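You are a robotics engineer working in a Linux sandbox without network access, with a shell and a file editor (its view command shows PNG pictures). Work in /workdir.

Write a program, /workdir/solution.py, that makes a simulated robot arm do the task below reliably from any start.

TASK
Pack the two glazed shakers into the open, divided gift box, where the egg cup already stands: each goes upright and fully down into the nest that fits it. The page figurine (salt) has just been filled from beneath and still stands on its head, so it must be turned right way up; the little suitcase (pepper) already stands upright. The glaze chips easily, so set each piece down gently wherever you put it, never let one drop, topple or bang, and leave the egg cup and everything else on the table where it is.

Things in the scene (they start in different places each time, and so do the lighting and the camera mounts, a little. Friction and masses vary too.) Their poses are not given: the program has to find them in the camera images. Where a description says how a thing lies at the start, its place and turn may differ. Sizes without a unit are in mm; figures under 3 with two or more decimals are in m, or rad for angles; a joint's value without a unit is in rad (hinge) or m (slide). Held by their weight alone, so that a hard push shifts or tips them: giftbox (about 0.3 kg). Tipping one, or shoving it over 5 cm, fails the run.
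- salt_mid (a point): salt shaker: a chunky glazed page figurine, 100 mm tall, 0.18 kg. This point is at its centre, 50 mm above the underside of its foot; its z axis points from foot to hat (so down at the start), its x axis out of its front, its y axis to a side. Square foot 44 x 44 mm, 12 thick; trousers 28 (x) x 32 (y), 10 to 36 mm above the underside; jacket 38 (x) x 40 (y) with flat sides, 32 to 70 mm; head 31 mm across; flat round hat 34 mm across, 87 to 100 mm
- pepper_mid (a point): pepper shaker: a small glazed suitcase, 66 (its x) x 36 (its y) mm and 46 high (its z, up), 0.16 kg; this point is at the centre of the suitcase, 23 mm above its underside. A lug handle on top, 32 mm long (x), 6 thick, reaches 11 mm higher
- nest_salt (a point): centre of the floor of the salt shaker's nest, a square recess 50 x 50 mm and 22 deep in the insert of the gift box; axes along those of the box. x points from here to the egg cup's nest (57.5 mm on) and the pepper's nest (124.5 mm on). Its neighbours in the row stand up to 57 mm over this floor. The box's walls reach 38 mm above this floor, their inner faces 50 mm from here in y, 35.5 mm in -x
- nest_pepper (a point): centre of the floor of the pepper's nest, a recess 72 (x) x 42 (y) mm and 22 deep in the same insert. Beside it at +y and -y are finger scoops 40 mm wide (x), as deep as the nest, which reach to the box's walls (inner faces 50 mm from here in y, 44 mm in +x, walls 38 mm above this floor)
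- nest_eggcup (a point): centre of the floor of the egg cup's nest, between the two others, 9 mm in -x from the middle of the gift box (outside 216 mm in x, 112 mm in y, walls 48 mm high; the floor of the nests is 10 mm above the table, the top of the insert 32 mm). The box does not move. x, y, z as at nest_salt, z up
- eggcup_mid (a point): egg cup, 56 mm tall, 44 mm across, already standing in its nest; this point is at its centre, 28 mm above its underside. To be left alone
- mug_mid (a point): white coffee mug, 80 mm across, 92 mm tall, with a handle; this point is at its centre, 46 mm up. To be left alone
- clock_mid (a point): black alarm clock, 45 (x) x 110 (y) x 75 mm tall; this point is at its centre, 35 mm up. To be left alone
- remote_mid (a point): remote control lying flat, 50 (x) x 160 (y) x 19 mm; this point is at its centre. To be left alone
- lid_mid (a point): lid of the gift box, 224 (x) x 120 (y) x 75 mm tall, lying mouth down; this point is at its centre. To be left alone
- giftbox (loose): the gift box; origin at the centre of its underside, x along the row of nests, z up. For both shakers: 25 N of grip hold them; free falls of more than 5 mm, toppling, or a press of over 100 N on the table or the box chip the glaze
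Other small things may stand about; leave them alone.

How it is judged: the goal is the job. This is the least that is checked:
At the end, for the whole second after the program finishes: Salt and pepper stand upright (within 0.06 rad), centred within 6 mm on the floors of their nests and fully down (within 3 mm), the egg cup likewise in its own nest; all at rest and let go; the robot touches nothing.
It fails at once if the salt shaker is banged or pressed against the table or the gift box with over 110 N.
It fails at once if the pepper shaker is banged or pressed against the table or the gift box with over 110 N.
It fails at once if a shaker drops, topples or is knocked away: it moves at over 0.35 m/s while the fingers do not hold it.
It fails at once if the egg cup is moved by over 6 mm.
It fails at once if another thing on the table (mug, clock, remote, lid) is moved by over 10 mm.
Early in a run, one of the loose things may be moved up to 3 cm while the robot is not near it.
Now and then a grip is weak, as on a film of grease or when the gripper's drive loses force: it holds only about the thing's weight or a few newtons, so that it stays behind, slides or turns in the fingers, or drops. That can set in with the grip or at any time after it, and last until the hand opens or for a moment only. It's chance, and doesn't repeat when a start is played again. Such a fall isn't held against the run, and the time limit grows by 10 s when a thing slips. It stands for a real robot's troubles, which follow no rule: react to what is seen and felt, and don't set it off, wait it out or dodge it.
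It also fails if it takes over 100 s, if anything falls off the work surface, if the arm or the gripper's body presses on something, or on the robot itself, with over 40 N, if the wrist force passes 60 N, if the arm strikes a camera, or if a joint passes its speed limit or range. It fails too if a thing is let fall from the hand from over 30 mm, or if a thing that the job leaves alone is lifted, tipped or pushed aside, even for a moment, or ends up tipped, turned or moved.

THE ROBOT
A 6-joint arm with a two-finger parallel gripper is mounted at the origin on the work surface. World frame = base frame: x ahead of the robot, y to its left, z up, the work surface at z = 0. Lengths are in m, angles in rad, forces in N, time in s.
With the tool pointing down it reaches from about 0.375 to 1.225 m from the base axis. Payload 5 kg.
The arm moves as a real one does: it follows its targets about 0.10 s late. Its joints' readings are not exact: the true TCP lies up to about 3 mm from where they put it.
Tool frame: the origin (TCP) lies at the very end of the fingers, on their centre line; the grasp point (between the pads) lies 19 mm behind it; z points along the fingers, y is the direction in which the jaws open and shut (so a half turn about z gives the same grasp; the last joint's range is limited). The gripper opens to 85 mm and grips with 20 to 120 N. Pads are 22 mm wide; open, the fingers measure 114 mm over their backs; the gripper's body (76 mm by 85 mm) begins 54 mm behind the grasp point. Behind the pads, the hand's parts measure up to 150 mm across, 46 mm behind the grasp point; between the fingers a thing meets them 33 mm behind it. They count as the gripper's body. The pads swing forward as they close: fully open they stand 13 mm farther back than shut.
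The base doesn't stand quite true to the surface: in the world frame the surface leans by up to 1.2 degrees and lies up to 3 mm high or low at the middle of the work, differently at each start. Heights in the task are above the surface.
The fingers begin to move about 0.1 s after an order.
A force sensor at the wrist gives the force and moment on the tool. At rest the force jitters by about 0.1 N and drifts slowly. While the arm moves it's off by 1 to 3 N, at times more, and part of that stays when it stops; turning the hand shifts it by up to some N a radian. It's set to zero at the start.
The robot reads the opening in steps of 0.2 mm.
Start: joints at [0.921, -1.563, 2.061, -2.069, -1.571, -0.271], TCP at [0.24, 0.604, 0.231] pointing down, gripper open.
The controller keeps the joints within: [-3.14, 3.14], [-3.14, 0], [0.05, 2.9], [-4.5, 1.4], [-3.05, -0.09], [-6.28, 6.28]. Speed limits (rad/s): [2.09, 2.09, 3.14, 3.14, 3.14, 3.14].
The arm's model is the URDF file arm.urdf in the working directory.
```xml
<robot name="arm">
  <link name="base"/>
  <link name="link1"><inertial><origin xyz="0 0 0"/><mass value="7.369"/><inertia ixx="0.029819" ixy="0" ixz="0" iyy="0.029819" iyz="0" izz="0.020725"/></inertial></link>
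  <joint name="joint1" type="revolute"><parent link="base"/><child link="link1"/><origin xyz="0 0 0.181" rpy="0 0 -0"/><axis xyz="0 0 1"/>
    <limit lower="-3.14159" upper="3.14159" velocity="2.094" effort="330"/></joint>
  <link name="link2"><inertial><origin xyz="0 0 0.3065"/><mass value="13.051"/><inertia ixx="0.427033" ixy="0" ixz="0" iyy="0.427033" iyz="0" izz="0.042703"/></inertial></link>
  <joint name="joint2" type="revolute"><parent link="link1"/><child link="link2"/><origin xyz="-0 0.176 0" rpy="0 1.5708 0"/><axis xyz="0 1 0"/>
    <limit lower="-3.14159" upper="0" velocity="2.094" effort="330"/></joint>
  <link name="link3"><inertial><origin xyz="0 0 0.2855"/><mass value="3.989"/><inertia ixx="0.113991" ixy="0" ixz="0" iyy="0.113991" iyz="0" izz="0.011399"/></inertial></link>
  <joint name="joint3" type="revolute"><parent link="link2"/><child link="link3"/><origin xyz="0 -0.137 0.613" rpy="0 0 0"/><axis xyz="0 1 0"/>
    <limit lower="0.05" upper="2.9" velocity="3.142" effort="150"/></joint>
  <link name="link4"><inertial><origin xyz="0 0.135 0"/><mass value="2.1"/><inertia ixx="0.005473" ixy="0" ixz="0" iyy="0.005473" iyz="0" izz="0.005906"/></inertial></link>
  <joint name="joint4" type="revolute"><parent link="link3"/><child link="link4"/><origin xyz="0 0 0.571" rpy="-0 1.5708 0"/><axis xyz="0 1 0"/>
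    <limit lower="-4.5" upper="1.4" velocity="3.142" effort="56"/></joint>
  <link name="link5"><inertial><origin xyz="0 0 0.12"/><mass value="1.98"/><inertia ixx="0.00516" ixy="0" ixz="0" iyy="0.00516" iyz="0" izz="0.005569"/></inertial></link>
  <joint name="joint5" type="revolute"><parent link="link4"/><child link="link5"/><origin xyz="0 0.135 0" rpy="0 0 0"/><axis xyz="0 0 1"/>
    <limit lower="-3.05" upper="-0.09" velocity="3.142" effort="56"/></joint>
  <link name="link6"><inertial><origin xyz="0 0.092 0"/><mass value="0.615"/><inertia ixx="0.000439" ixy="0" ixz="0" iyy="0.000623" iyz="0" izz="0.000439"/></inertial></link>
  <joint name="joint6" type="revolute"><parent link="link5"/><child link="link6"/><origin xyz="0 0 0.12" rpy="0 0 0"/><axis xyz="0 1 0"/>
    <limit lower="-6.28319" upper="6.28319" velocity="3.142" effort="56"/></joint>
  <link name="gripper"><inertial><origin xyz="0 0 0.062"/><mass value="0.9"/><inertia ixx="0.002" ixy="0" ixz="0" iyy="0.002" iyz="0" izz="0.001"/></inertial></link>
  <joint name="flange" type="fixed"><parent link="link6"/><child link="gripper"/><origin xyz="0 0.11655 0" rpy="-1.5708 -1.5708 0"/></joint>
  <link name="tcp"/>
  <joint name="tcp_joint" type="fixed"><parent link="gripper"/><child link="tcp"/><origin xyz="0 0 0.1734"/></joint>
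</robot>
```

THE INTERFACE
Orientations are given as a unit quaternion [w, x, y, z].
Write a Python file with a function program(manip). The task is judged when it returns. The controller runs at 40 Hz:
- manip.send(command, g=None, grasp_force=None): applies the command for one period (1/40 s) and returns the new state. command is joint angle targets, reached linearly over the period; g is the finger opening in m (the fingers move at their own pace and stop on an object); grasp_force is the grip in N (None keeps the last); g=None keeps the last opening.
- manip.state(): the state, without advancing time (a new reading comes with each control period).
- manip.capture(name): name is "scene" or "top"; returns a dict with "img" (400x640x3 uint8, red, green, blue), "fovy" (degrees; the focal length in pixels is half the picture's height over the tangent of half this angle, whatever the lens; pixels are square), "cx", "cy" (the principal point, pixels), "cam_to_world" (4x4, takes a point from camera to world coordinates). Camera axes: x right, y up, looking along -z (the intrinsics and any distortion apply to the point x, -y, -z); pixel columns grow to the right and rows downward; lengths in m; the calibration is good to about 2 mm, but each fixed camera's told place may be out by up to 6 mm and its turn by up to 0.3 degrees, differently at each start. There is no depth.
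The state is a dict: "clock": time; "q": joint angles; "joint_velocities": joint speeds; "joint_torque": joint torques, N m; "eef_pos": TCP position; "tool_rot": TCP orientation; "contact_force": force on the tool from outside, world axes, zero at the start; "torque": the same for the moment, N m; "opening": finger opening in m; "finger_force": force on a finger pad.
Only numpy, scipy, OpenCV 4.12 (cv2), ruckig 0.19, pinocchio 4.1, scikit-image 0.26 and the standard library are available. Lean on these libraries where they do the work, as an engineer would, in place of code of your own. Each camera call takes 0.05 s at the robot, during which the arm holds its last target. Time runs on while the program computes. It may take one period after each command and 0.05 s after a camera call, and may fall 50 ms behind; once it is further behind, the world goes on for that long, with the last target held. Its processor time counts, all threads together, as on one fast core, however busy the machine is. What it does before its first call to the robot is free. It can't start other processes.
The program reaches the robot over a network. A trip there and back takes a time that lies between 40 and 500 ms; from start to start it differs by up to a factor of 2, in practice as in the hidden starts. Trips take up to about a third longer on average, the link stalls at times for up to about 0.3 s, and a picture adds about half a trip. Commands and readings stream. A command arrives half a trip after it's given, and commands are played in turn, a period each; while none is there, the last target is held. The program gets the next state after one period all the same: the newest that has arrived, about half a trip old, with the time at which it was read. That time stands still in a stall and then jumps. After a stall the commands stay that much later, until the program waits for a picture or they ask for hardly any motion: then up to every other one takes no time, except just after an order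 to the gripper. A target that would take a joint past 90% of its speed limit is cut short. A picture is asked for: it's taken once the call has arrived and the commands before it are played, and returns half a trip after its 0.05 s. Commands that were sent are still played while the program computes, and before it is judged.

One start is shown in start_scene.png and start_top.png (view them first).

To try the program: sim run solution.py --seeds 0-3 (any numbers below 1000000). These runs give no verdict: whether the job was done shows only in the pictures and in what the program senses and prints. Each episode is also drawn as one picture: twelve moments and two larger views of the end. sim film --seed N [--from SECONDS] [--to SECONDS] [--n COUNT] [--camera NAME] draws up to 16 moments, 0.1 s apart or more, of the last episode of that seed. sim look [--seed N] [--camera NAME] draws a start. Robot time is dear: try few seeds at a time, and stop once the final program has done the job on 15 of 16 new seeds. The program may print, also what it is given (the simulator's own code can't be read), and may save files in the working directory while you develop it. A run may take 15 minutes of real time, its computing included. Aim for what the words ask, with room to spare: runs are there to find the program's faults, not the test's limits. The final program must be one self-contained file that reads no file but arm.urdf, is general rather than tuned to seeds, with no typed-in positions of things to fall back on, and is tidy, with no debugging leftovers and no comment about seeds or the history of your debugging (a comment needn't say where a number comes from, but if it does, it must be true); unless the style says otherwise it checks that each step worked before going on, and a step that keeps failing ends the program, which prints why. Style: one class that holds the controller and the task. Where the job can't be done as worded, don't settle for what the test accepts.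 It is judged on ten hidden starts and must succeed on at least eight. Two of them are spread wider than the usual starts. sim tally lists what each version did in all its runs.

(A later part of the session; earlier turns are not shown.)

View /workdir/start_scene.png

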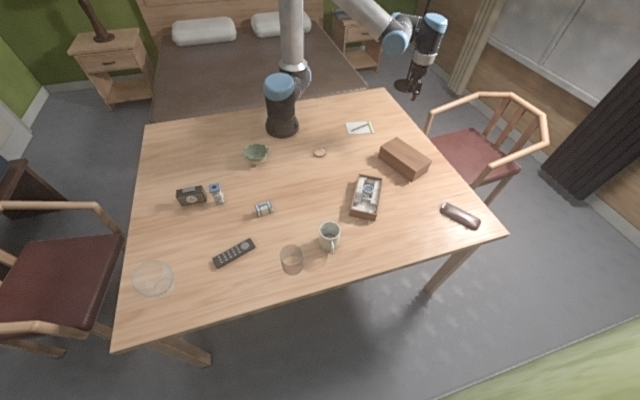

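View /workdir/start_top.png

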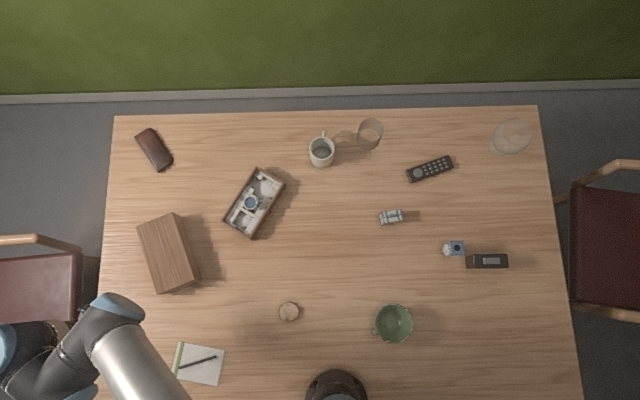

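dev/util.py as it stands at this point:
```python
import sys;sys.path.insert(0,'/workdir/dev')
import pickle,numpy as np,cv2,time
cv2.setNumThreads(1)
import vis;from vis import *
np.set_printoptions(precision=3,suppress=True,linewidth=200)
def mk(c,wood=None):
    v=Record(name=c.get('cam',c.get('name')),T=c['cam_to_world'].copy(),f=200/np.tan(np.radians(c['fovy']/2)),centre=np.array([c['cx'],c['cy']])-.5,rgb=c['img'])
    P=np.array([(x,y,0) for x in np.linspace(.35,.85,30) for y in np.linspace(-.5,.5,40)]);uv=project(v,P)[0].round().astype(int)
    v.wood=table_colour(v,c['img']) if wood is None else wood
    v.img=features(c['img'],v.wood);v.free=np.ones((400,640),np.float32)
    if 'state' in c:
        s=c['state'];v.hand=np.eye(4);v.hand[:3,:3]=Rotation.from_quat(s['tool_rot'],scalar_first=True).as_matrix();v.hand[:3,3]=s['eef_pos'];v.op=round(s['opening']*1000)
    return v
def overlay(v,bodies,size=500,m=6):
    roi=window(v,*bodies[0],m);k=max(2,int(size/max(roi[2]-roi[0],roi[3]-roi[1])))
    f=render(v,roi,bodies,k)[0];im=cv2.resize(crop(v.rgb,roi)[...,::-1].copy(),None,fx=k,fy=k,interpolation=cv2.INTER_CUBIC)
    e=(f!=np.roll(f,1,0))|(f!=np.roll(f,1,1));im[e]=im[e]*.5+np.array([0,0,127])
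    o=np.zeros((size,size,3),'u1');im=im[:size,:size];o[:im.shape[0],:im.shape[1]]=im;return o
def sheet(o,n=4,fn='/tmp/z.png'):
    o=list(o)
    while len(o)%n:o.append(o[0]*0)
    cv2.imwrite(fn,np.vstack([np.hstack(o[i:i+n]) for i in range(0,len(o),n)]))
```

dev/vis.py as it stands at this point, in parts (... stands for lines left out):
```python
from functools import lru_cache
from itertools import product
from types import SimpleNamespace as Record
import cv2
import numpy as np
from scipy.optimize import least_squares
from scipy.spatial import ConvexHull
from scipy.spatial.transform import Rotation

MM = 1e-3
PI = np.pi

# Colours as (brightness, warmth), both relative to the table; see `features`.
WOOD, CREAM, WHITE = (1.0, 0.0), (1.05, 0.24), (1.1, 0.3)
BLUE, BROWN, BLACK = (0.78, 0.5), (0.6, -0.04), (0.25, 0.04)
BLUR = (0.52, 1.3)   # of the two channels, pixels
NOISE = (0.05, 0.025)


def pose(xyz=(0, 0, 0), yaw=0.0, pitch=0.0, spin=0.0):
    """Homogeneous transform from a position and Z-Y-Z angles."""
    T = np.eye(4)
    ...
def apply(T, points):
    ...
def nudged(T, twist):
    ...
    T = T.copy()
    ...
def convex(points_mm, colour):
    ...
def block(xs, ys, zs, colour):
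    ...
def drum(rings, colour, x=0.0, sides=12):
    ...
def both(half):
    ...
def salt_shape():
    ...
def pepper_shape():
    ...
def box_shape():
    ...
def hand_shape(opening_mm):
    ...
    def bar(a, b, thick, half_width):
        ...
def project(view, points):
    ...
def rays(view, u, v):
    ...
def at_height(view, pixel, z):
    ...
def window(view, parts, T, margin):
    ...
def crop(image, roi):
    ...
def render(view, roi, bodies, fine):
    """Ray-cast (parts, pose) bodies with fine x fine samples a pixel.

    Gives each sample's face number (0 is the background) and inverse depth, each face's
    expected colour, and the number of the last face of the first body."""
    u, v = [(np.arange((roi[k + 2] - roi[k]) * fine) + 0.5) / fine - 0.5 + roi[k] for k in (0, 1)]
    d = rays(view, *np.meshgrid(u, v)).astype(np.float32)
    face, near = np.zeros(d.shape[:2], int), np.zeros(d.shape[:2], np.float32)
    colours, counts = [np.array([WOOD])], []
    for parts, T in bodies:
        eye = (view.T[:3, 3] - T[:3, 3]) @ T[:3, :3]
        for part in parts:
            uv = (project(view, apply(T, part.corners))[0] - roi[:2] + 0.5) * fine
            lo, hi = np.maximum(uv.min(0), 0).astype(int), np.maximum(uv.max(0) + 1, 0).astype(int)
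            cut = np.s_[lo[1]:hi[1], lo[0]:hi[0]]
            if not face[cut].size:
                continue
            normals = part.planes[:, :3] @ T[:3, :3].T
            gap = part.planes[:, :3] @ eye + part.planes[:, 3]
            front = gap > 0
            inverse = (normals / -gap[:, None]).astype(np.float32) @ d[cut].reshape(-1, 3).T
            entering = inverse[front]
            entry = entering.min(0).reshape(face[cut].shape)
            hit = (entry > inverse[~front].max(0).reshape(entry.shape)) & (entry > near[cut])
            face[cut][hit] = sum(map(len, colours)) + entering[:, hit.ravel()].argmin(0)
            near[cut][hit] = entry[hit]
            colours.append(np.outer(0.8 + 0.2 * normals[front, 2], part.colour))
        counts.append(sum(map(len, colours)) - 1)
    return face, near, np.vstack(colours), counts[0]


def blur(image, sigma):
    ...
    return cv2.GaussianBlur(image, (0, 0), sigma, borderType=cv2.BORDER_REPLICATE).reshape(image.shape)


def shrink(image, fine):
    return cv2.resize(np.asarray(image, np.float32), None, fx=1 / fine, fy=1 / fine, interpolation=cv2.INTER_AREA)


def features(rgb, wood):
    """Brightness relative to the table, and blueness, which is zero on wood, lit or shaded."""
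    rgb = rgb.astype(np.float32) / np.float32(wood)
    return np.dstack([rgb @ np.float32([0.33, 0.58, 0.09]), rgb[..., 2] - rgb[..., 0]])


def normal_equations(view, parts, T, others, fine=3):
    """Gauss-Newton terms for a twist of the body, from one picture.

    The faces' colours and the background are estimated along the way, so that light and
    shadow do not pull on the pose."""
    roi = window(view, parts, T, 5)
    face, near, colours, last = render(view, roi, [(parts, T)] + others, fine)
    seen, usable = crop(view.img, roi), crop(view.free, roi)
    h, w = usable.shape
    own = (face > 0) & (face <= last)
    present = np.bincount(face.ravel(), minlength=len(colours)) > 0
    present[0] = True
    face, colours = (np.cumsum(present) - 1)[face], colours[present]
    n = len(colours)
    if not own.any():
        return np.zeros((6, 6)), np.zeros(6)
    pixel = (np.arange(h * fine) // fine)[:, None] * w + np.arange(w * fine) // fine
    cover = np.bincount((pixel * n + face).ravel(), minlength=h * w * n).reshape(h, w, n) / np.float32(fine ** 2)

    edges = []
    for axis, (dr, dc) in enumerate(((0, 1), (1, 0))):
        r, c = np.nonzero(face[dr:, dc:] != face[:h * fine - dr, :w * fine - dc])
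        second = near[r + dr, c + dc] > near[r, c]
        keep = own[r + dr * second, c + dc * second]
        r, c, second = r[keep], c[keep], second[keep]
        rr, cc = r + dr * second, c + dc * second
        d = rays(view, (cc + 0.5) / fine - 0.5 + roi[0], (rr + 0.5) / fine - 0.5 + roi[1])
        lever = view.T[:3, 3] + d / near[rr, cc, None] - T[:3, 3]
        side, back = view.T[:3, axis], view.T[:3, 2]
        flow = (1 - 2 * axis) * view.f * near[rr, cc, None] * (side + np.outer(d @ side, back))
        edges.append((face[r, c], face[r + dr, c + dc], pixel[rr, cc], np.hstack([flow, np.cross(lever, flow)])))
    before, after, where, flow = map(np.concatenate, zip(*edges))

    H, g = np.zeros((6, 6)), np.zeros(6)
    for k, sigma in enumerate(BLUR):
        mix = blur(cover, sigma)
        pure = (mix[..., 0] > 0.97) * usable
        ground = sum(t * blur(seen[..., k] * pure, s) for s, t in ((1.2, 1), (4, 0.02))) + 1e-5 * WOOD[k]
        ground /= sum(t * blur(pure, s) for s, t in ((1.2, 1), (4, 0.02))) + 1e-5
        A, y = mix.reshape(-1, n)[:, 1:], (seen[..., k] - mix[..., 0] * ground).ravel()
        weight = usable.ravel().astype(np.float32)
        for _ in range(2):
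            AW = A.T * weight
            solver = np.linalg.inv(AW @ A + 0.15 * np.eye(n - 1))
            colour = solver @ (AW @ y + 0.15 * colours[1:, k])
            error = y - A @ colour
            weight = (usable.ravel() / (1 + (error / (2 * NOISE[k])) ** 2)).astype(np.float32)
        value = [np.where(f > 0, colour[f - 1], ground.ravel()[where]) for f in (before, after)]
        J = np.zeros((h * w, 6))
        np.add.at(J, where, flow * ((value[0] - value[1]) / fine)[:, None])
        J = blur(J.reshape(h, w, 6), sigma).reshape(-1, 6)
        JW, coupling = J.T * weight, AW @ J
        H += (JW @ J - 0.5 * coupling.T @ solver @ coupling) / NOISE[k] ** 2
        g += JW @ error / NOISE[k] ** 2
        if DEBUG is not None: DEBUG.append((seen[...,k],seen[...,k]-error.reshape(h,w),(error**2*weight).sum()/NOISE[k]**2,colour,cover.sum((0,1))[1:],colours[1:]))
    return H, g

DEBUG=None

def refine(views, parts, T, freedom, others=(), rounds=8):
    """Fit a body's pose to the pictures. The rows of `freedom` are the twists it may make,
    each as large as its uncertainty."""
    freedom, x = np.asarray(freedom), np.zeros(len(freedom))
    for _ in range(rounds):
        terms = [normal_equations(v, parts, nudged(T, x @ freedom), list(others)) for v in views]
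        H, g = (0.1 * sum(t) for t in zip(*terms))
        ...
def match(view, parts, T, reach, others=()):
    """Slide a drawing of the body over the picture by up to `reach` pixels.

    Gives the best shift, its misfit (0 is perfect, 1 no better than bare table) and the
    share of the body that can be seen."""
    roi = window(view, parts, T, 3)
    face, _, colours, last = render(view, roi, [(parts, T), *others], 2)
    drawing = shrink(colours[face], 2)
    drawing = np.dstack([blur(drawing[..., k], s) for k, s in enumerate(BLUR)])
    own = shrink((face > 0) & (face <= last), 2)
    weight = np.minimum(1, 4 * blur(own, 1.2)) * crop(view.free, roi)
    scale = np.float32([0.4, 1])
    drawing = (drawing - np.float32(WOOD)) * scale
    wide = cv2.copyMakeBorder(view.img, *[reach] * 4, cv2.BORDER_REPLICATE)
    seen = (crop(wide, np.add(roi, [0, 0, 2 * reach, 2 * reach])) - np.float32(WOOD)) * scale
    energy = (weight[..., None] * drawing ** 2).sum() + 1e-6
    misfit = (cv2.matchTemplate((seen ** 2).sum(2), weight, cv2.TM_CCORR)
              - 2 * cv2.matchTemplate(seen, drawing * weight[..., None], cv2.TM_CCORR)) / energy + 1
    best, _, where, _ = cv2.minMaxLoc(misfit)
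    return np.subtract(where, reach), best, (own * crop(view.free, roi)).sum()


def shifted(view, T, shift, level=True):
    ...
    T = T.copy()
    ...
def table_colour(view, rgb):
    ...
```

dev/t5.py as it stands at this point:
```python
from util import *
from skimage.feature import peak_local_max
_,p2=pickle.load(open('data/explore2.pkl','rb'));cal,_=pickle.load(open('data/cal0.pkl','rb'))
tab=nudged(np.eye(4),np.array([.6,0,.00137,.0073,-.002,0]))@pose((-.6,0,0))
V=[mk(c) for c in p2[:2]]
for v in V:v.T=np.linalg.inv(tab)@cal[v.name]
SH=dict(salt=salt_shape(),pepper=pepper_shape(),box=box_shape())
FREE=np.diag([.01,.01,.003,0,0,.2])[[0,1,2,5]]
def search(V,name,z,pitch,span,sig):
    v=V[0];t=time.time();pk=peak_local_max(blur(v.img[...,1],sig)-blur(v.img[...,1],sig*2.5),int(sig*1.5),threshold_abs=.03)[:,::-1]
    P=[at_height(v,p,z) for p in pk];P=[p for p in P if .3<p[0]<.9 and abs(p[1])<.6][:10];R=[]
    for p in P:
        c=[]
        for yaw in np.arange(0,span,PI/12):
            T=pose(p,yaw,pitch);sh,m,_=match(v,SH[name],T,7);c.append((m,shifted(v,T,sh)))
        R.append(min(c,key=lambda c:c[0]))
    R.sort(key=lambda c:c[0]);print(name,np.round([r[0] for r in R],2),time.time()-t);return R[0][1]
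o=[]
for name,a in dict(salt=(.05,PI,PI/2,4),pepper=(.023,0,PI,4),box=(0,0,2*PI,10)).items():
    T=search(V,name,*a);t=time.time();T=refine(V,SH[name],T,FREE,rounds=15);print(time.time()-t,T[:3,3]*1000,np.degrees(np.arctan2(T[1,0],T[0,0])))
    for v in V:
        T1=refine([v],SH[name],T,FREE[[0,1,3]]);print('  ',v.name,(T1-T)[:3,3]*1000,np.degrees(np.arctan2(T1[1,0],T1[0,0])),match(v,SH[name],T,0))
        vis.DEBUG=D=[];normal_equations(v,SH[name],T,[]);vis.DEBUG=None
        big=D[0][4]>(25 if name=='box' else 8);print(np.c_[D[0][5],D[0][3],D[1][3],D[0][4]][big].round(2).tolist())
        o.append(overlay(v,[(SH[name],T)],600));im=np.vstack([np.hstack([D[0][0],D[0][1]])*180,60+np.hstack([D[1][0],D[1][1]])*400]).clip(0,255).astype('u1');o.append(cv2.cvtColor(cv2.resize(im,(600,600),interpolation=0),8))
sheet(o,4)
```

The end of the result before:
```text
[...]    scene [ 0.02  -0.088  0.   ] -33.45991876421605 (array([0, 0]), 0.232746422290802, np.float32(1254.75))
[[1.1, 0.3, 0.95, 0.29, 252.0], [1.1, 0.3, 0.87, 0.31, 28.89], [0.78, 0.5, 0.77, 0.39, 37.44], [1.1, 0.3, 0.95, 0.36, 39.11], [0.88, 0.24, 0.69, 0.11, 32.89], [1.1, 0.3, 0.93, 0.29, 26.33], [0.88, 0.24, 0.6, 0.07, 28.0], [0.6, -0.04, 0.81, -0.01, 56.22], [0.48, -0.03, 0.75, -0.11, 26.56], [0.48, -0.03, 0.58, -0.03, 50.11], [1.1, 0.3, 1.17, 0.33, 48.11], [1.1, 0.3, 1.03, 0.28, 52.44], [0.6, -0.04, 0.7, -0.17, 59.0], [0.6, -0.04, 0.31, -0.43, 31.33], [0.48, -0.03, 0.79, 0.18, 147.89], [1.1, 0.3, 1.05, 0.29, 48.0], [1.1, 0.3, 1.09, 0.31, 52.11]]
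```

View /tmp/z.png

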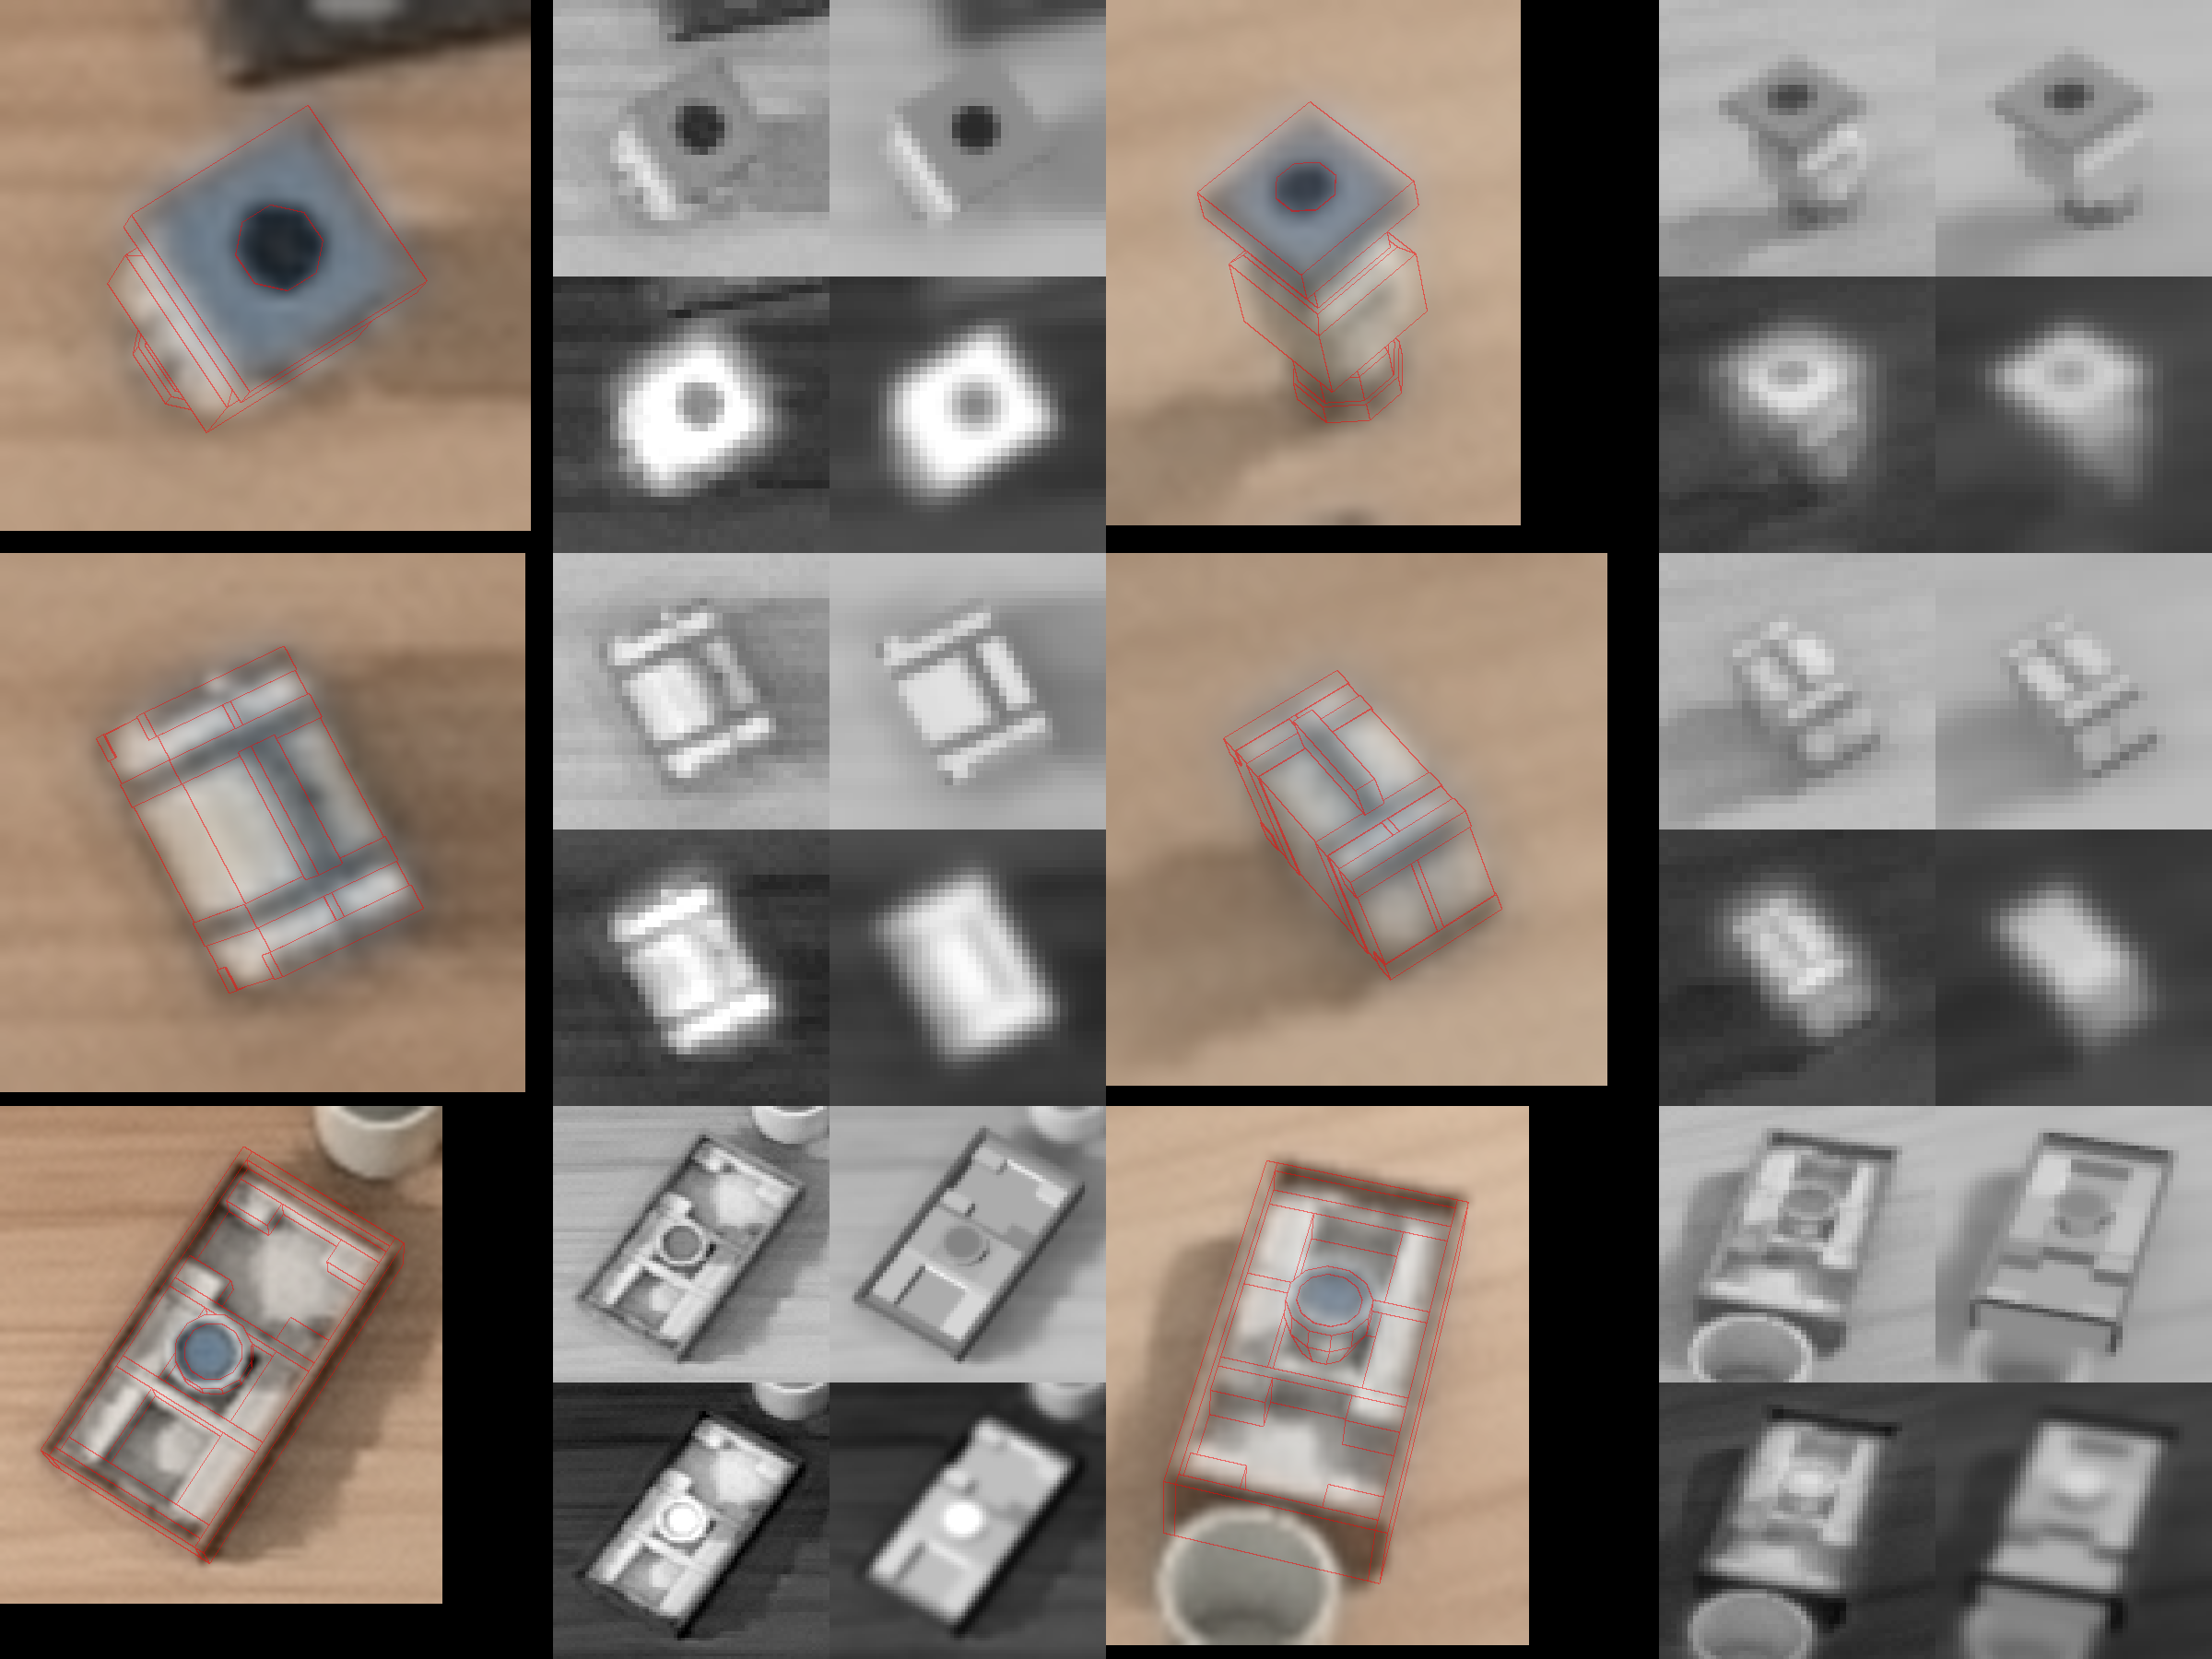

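```bash
cd /workdir; python3 - <<'E'
s=open('dev/vis.py').read()
a=s.index("def features");b=s.index("def normal_eq")
s=s[:a]+'''def features(rgb, wood):
    """Brightness (1 on the bare table) and chroma (0 on the bare table, rising towards blue)."""
    luma, chroma = np.float32([0.299, 0.587, 0.114]), np.float32([1, 0, -1])
    rgb = rgb.astype(np.float32)
    return np.dstack([rgb @ luma / (wood @ luma), GREY * (1 - rgb @ chroma / np.maximum(wood @ chroma, 20))])


def blueness(image):
    """Zero on wood, whether lit or shaded."""
    return image[..., 1] + GREY * (image[..., 0] - 1)


def contrast(image):
    """Difference from the bare table, with little weight on brightness."""
    return np.dstack([0.4 * (image[..., 0] - 1), blueness(image)])


'''+s[b:]
s=s.replace('''    scale = np.float32([0.4, 1])
    drawing = (drawing - np.float32(WOOD)) * scale
''','''    drawing = contrast(drawing)
''').replace("seen = (crop(wide, np.add(roi, [0, 0, 2 * reach, 2 * reach])) - np.float32(WOOD)) * scale","seen = contrast(crop(wide, np.add(roi, [0, 0, 2 * reach, 2 * reach])))")
s=s.replace("WOOD, CREAM, WHITE = (1.0, 0.0), (1.05, 0.24), (1.1, 0.3)\nBLUE, BROWN, BLACK = (0.78, 0.5), (0.6, -0.04), (0.25, 0.04)","GREY=0.4\nWOOD, CREAM, WHITE = (1.0, 0.0), (1.15, 0.26), (1.02, 0.32)\nBLUE, BROWN, BLACK = (0.8, 0.58), (0.65, 0.07), (0.27, 0.36)")
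s=s.replace("colours.append(np.outer(0.8 + 0.2 * normals[front, 2], part.colour))","colours.append(part.colour * (1 - np.outer(1 - normals[front, 2], [0.2, 0])))")
open('dev/vis.py','w').write(s)
s=open('dev/t5.py').read().replace("v.img[...,1]","blueness(v.img)")
open('dev/t5.py','w').write(s)
E
python3 dev/t5.py | cut -c1-700
cat > dev/t6.py <<'E'
from util import *
_,p2=pickle.load(open('data/explore2.pkl','rb'));cal,_=pickle.load(open('data/cal0.pkl','rb'))
tab=nudged(np.eye(4),np.array([.6,0,.00137,.0073,-.002,0]))@pose((-.6,0,0))
V=[mk(c) for c in p2[:2]]
for v in V:v.T=np.linalg.inv(tab)@cal[v.name]
B=box_shape();T=pose((.6475,.093,0),-.581);T=refine(V,B,T,np.diag([.01,.01,.003,0,0,.2])[[0,1,5]],rounds=20);print(T)
for v in V: print((refine([v],B,T,np.diag([.01,.01,.003,0,0,.2])[[0,1,5]],rounds=20)-T)[:3,3]*1000)
sheet([overlay(v,[(B,T)],950,3) for v in V]+[cv2.resize(crop(v.rgb,window(v,B,T,3))[...,::-1],(950,950),interpolation=cv2.INTER_LANCZOS4) for v in V],2)
E
python3 dev/t6.py
```

View /tmp/z.png

```text
salt [0.05 0.26 0.27 0.29 0.3  0.32 0.33 0.34 0.55 0.64] 0.18070077896118164
0.026721477508544922 [ 608.163 -180.487   49.246] -150.49465661987006
   top [-0.036 -0.056  0.   ] -150.5800216845898 (array([0, 0]), 0.04056042432785034, np.float32(272.0))
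[[0.8, 0.58, 0.78, 0.57, 178.22], [0.64, 0.58, 1.15, 0.37, 12.78], [0.27, 0.36, 0.23, 0.5, 25.11], [1.07, 0.26, 1.32, 0.33, 10.78], [0.92, 0.26, 1.05, 0.21, 25.67]]
   scene [-0.067  0.149  0.   ] -150.4962315942424 (array([0, 0]), 0.10938245058059692, np.float32(237.25))
[[0.64, 0.58, 0.73, 0.47, 17.11], [0.64, 0.58, 0.67, 0.31, 10.11], [0.8, 0.58, 0.82, 0.54, 85.44], [0.27, 0.36, 0.38, 0.56, 11.78], [0.92, 0.26, 0.95, 0.22, 34.22], [1.07, 0.26, 1.1, 0.29, 10.33], [0.92, 0.26, 0.82, 0.14, 20.33], [1.07, 0.26, 0.74, 0.24, 8.89]]
pepper [0.12 0.2  0.24 0.26 0.27 0.33 0.34 0.35 0.65 0.69] 0.32560276985168457
0.04012179374694824 [ 495.839 -322.665   24.457] 23.89183266132978
   top [ 0.076 -0.498  0.   ] 23.68649240801732 (array([0, 0]), 0.10362058877944946, np.float32(323.75))
[[1.15, 0.26, 1.24, 0.33, 120.11], [0.92, 0.26, 1.26, 0.2, 63.11], [0.8, 0.58, 0.65, 0.52, 20.22], [0.64, 0.58, 0.9, 0.5, 10.89], [0.8, 0.58, 0.7, 0.52, 21.33], [0.8, 0.58, 0.86, 0.51, 22.33], [0.8, 0.58, 0.69, 0.52, 21.11], [0.8, 0.58, 0.82, 0.48, 21.78]]
   scene [0.558 1.174 0.   ] 22.752131926130648 (array([0, 0]), 0.07112836837768555, np.float32(183.0))
[[0.92, 0.26, 0.76, 0.1, 17.67], [1.15, 0.26, 1.16, 0.35, 50.67], [0.92, 0.26, 0.97, 0.24, 35.89], [0.8, 0.58, 0.9, 0.49, 8.33], [0.8, 0.58, 0.91, 0.38, 9.33], [0.8, 0.58, 0.83, 0.54, 9.33], [0.64, 0.58, 0.49, 0.34, 8.22], [0.8, 0.58, 1.04, 0.46, 9.56], [0.64, 0.58, 0.58, 0.55, 9.0]]
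box [0.2  0.62 0.7  0.74 0.76 0.95] 0.9125387668609619
0.4247300624847412 [645.577  95.748  -4.917] -33.38341485878997
   top [-0.065  0.141  0.   ] -33.36201684276294 (array([0, 0]), 0.17063838243484497, np.float32(2445.25))
[[1.02, 0.32, 0.92, 0.33, 674.89], [1.02, 0.32, 1.03, 0.41, 64.33], [0.8, 0.58, 0.71, 0.63, 82.78], [1.02, 0.32, 0.68, 0.28, 87.33], [1.02, 0.32, 1.23, 0.32, 68.11], [1.02, 0.32, 0.88, 0.33, 50.0], [1.02, 0.32, 1.14, 0.27, 68.89], [0.52, 0.07, 0.3, 0.17, 131.0], [0.65, 0.07, 0.77, 0.02, 123.89], [0.52, 0.07, 0.92, 0.08, 29.78], [0.65, 0.07, 0.75, 0.05, 58.89], [1.02, 0.32, 1.19, 0.3, 108.22], [1.02, 0.32, 1.05, 0.3, 105.67], [1.02, 0.32, 0.78, 0.29, 39.33], [1.02, 0.32, 1.18, 0.3, 38.44], [0.52, 0.07, 0.28, 0.2, 84.33], [0.65, 0.07, 0.63, 0.1, 120.78], [0.52, 0.07, 0.55, 0.15, 33.78], [0.65, 0.07, 0.84, 0.04, 54.33], [1.02, 0.32, 1.06, 0.32, 116.89], [1.02, 0.32, 0.97, 0.33, 108.11], [1.02, 
   scene [-0.203 -0.319  0.   ] -33.47403862091611 (array([0, 0]), 0.27130335569381714, np.float32(1248.5))
[[1.02, 0.32, 0.92, 0.35, 249.89], [1.02, 0.32, 0.93, 0.47, 29.11], [0.8, 0.58, 0.75, 0.6, 37.22], [1.02, 0.32, 0.91, 0.32, 38.89], [0.82, 0.32, 0.71, 0.35, 32.89], [1.02, 0.32, 0.97, 0.35, 26.67], [0.82, 0.32, 0.63, 0.34, 27.56], [0.65, 0.07, 0.84, 0.11, 56.0], [0.52, 0.07, 0.73, 0.03, 26.33], [0.52, 0.07, 0.5, 0.19, 50.22], [1.02, 0.32, 1.18, 0.35, 47.78], [1.02, 0.32, 1.06, 0.33, 51.89], [0.65, 0.07, 0.72, -0.01, 57.44], [0.65, 0.07, 0.5, -0.01, 31.0], [0.52, 0.07, 0.73, 0.25, 148.33], [1.02, 0.32, 1.03, 0.34, 48.11], [1.02, 0.32, 1.07, 0.34, 52.33]]
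[[ 0.836  0.549  0.     0.647]
 [-0.549  0.836  0.     0.094]
 [ 0.     0.     1.     0.   ]
 [ 0.     0.     0.     1.   ]]
[-0.208  0.309  0.   ]
[0.464 0.198 0.   ]
```

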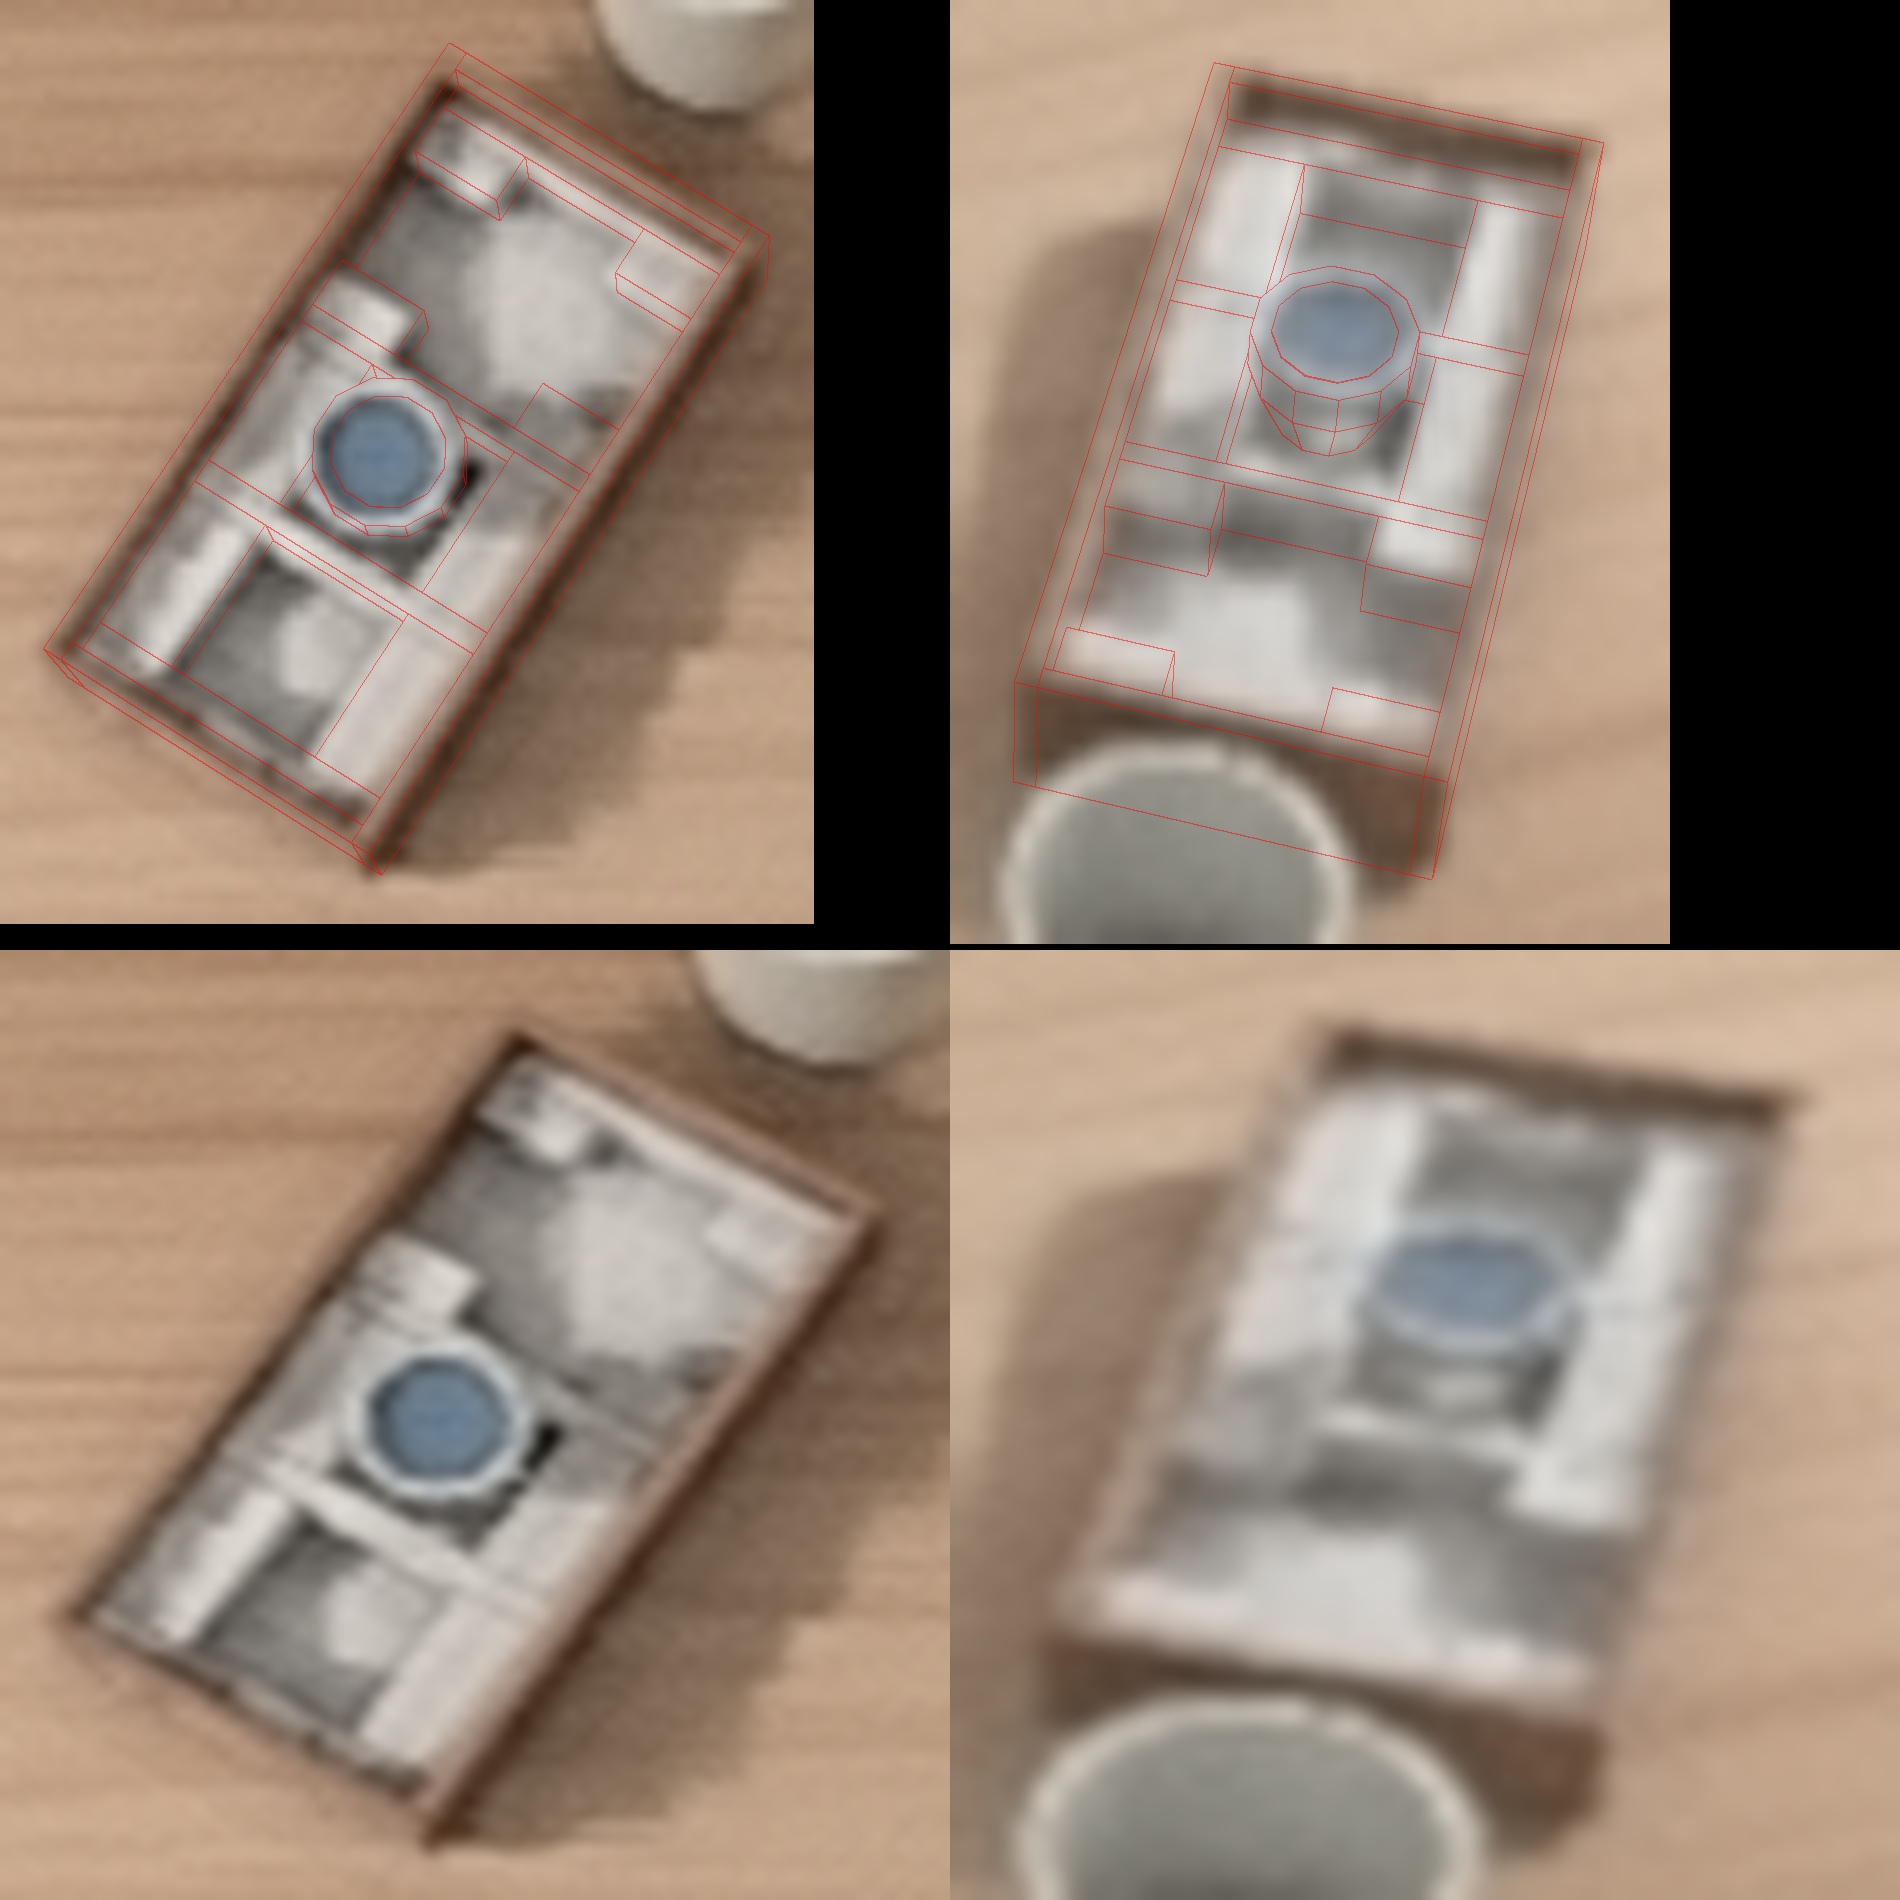

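```bash
cd /workdir; python3 - <<'E'
s=open('dev/vis.py').read()
s=s.replace("colours, counts = [np.array([WOOD])], []","colours, counts = [np.array([[*WOOD, 0, 0, 1]])], []")
s=s.replace("colours.append(part.colour * (1 - np.outer(1 - normals[front, 2], [0.2, 0])))","colours.append(np.hstack([part.colour * (1 - np.outer(1 - normals[front, 2], [0.2, 0])), normals[front]]))")
s=s.replace("drawing = shrink(colours[face], 2)","drawing = shrink(colours[face, :2], 2)")
s=s.replace("""    H, g = np.zeros((6, 6)), np.zeros(6)
    for k""","""    alike = np.exp(-cdist(*[colours[1:] * [0, 100, 2, 2, 2]] * 2, "sqeuclidean"))
    stiffness = np.linalg.inv(K.g * alike + K.f * np.eye(n - 1))
    H, g = np.zeros((6, 6)), np.zeros(6)
    for k""").replace("0.15 * np.eye(n - 1)","stiffness").replace("0.15 * colours[1:, k]","stiffness @ colours[1:, k]").replace("0.5 * coupling","K.c * coupling").replace("(2 * NOISE[k])","(K.r * NOISE[k])").replace("x += step","x += K.o*step")
s=s.replace("DEBUG=None","DEBUG=None\nK=Record(g=3,f=.3,c=1,r=2,o=1)\nfrom scipy.spatial.distance import cdist")
open('dev/vis.py','w').write(s)
E
cat > dev/t7.py <<'E'
from util import *
from multiprocessing import Pool
_,p2=pickle.load(open('data/explore2.pkl','rb'));cal,_=pickle.load(open('data/cal0.pkl','rb'))
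tab=nudged(np.eye(4),np.array([.6,0,.00137,.0073,-.002,0]))@pose((-.6,0,0))
V=[mk(c) for c in p2[:2]]
for v in V:v.T=np.linalg.inv(tab)@cal[v.name]
F=np.diag([.01,.01,.003,0,0,.2])[[0,1,5]]
O=[(box_shape(),pose((.6475,.094,0),-.581)),(pepper_shape(),pose((.496,-.3225,.023),.417)),(salt_shape(),pose((.608,-.1805,.05),.515,PI))]
def run(k):
    vars(vis.K).update(k);out=str(k)
    for B,T0 in O:
      out+='\n'
      for VV in (V[:1],V[1:],V):
        R=[];t=time.time()
        for d in ((3,0,.02),(-3,0,.02),(0,3,-.02),(0,-3,-.02)):
            T=refine(VV,B,nudged(T0,np.r_[d[0]*MM,d[1]*MM,0,0,0,d[2]*(1 if B is O[0][0] else 4)]),F,rounds=8);R.append([*(T-T0)[:2,3]*1000,np.degrees(Rotation.from_matrix((T@np.linalg.inv(T0))[:3,:3]).as_rotvec()[2])])
        out+=f'  {np.mean(R,0).round(1)} {np.std(R,0).round(1)} {(time.time()-t)/4:.2f}|'
    return out
with Pool(4) as p:
    for o in p.map(run,[dict(g=g,f=f,c=1,r=r,o=o) for g,f in ((0,6),(3,.3),(1,.05),(.2,.02)) for r,o in((2,1.3),(5,1.3))]):print(o)
E
python3 dev/t7.py
```

```text
{'g': 0, 'f': 6, 'c': 1, 'r': 2, 'o': 1.3}
  [-2.4  1.4 -0. ] [0.9 0.6 0. ] 4.22|  [ 0.6 -0.2 -0.3] [1.2 0.8 0.1] 1.98|  [-1.7  1.  -0. ] [1.3 0.8 0. ] 7.04|
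  [ 0.1 -1.3 -0.3] [0.1 0.1 0.1] 0.07|  [-0.7  0.9 -1.1] [0.  0.  0.1] 0.07|  [-0.2 -0.5 -0.3] [0.1 0.1 0.1] 0.17|
  [-0.1  0.  -0.3] [0.  0.  0.3] 0.06|  [0.5 0.5 0.4] [0.1 0.1 1. ] 0.07|  [ 0.   0.1 -0. ] [0.  0.  0.2] 0.14|
{'g': 0, 'f': 6, 'c': 1, 'r': 5, 'o': 1.3}
  [-3.3  1.6 -0. ] [0.3 0.2 0. ] 4.59|  [ 1.5 -1.1 -0.4] [0.6 0.5 0.1] 2.36|  [-2.2  0.9 -0. ] [1.4 0.9 0. ] 5.23|
  [ 0.  -1.1 -0.3] [0.  0.  0.1] 0.08|  [-0.7  0.9 -1.1] [0.  0.  0.1] 0.05|  [-0.2 -0.5 -0.2] [0.  0.1 0.1] 0.12|
  [-0.1  0.1 -0.2] [0.  0.  0.2] 0.07|  [0.7 0.6 1.2] [0.  0.  0.2] 0.11|  [-0.   0.2  0.2] [0.  0.  0.1] 0.15|
{'g': 3, 'f': 0.3, 'c': 1, 'r': 2, 'o': 1.3}
  [-3.1  1.9 -0. ] [0.2 0.1 0. ] 4.12|  [-0.5  0.6 -0.3] [0.4 0.3 0. ] 1.90|  [-2.4  1.5 -0.1] [0.4 0.2 0. ] 5.26|
  [ 0.  -1.3 -0.3] [0.1 0.1 0.1] 0.10|  [-0.6  0.9 -1. ] [0.  0.  0.1] 0.07|  [-0.2 -0.4 -0.3] [0.1 0.1 0.1] 0.17|
  [ 0.  -0.  -0.3] [0.  0.  0.3] 0.06|  [ 0.4  0.5 -0.1] [0.1 0.1 1. ] 0.09|  [ 0.1  0.1 -0.1] [0.  0.  0.2] 0.13|
{'g': 3, 'f': 0.3, 'c': 1, 'r': 5, 'o': 1.3}
  [-3.6  1.8 -0. ] [0.1 0.1 0. ] 4.22|  [ 0.1 -0.1 -0.4] [0.9 0.7 0. ] 1.77|  [-3.   1.5 -0.1] [0.3 0.2 0. ] 5.62|
  [-0.  -1.1 -0.3] [0.  0.  0.1] 0.05|  [-0.6  0.8 -1.1] [0. 0. 0.] 0.04|  [-0.2 -0.5 -0.2] [0.  0.  0.1] 0.07|
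  [-0.   0.  -0.1] [0.  0.  0.2] 0.03|  [0.4 0.5 0.1] [0.  0.  0.3] 0.06|  [0.  0.2 0.1] [0.  0.  0.1] 0.11|
{'g': 1, 'f': 0.05, 'c': 1, 'r': 2, 'o': 1.3}
  [-2.6  1.7 -0. ] [0.1 0.1 0. ] 3.11|  [-0.7  0.6 -0.3] [0.1 0.1 0. ] 1.22|  [-2.   1.4 -0.1] [0.1 0.1 0. ] 4.93|
  [ 0.1 -1.4 -0.3] [0.  0.1 0.1] 0.05|  [-0.6  1.  -1. ] [0.  0.  0.1] 0.02|  [-0.2 -0.4 -0.2] [0.1 0.1 0.1] 0.04|
  [ 0.2 -0.1  0.1] [0.  0.  0.3] 0.02|  [ 0.1  0.6 -0.5] [0.  0.1 1. ] 0.02|  [0.2 0.1 0.1] [0.  0.  0.2] 0.04|
{'g': 1, 'f': 0.05, 'c': 1, 'r': 5, 'o': 1.3}
  [-3.   1.6 -0. ] [0.1 0.1 0. ] 2.72|  [-0.6  0.5 -0.4] [0.2 0.2 0. ] 1.49|  [-2.3  1.2 -0.1] [0.  0.1 0. ] 4.63|
  [-0.  -1.2 -0.4] [0.  0.1 0.1] 0.07|  [-0.6  0.9 -1.1] [0.1 0.  0. ] 0.05|  [-0.2 -0.5 -0.2] [0.  0.  0.1] 0.09|
  [ 0.2 -0.   0.1] [0.  0.  0.1] 0.04|  [ 0.   0.7 -0. ] [0.  0.  0.2] 0.04|  [0.1 0.2 0.1] [0.  0.  0.2] 0.07|
{'g': 0.2, 'f': 0.02, 'c': 1, 'r': 2, 'o': 1.3}
  [-2.5  1.7 -0. ] [0.  0.1 0. ] 1.86|  [-0.8  0.5 -0.2] [0.1 0.1 0. ] 1.61|  [-1.9  1.3 -0. ] [0.  0.1 0. ] 4.97|
  [ 0.1 -1.5 -0.3] [0.  0.1 0.2] 0.03|  [-0.6  1.3 -1.2] [0.  0.  0.2] 0.01|  [-0.2 -0.4 -0.3] [0.  0.1 0.1] 0.04|
  [ 0.4 -0.2  0.3] [0.  0.  0.4] 0.02|  [-0.4  0.8 -1.1] [0.1 0.1 1.1] 0.02|  [0.2 0.1 0.1] [0.  0.  0.5] 0.04|
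{'g': 0.2, 'f': 0.02, 'c': 1, 'r': 5, 'o': 1.3}
  [-2.6  1.5 -0. ] [0.1 0.1 0. ] 2.06|  [-0.7  0.4 -0.4] [0.1 0.1 0. ] 1.48|  [-2.   1.1 -0.1] [0.  0.1 0. ] 3.59|
  [ 0.  -1.3 -0.4] [0.  0.1 0.1] 0.06|  [-0.7  1.1 -1.1] [0.  0.  0.1] 0.04|  [-0.2 -0.5 -0.2] [0.  0.  0.1] 0.08|
  [ 0.4 -0.2  0.5] [0.  0.  0.2] 0.04|  [-0.4  0.9 -0.6] [0.  0.  0.6] 0.04|  [0.2 0.1 0.3] [0.  0.  0.2] 0.05|
```

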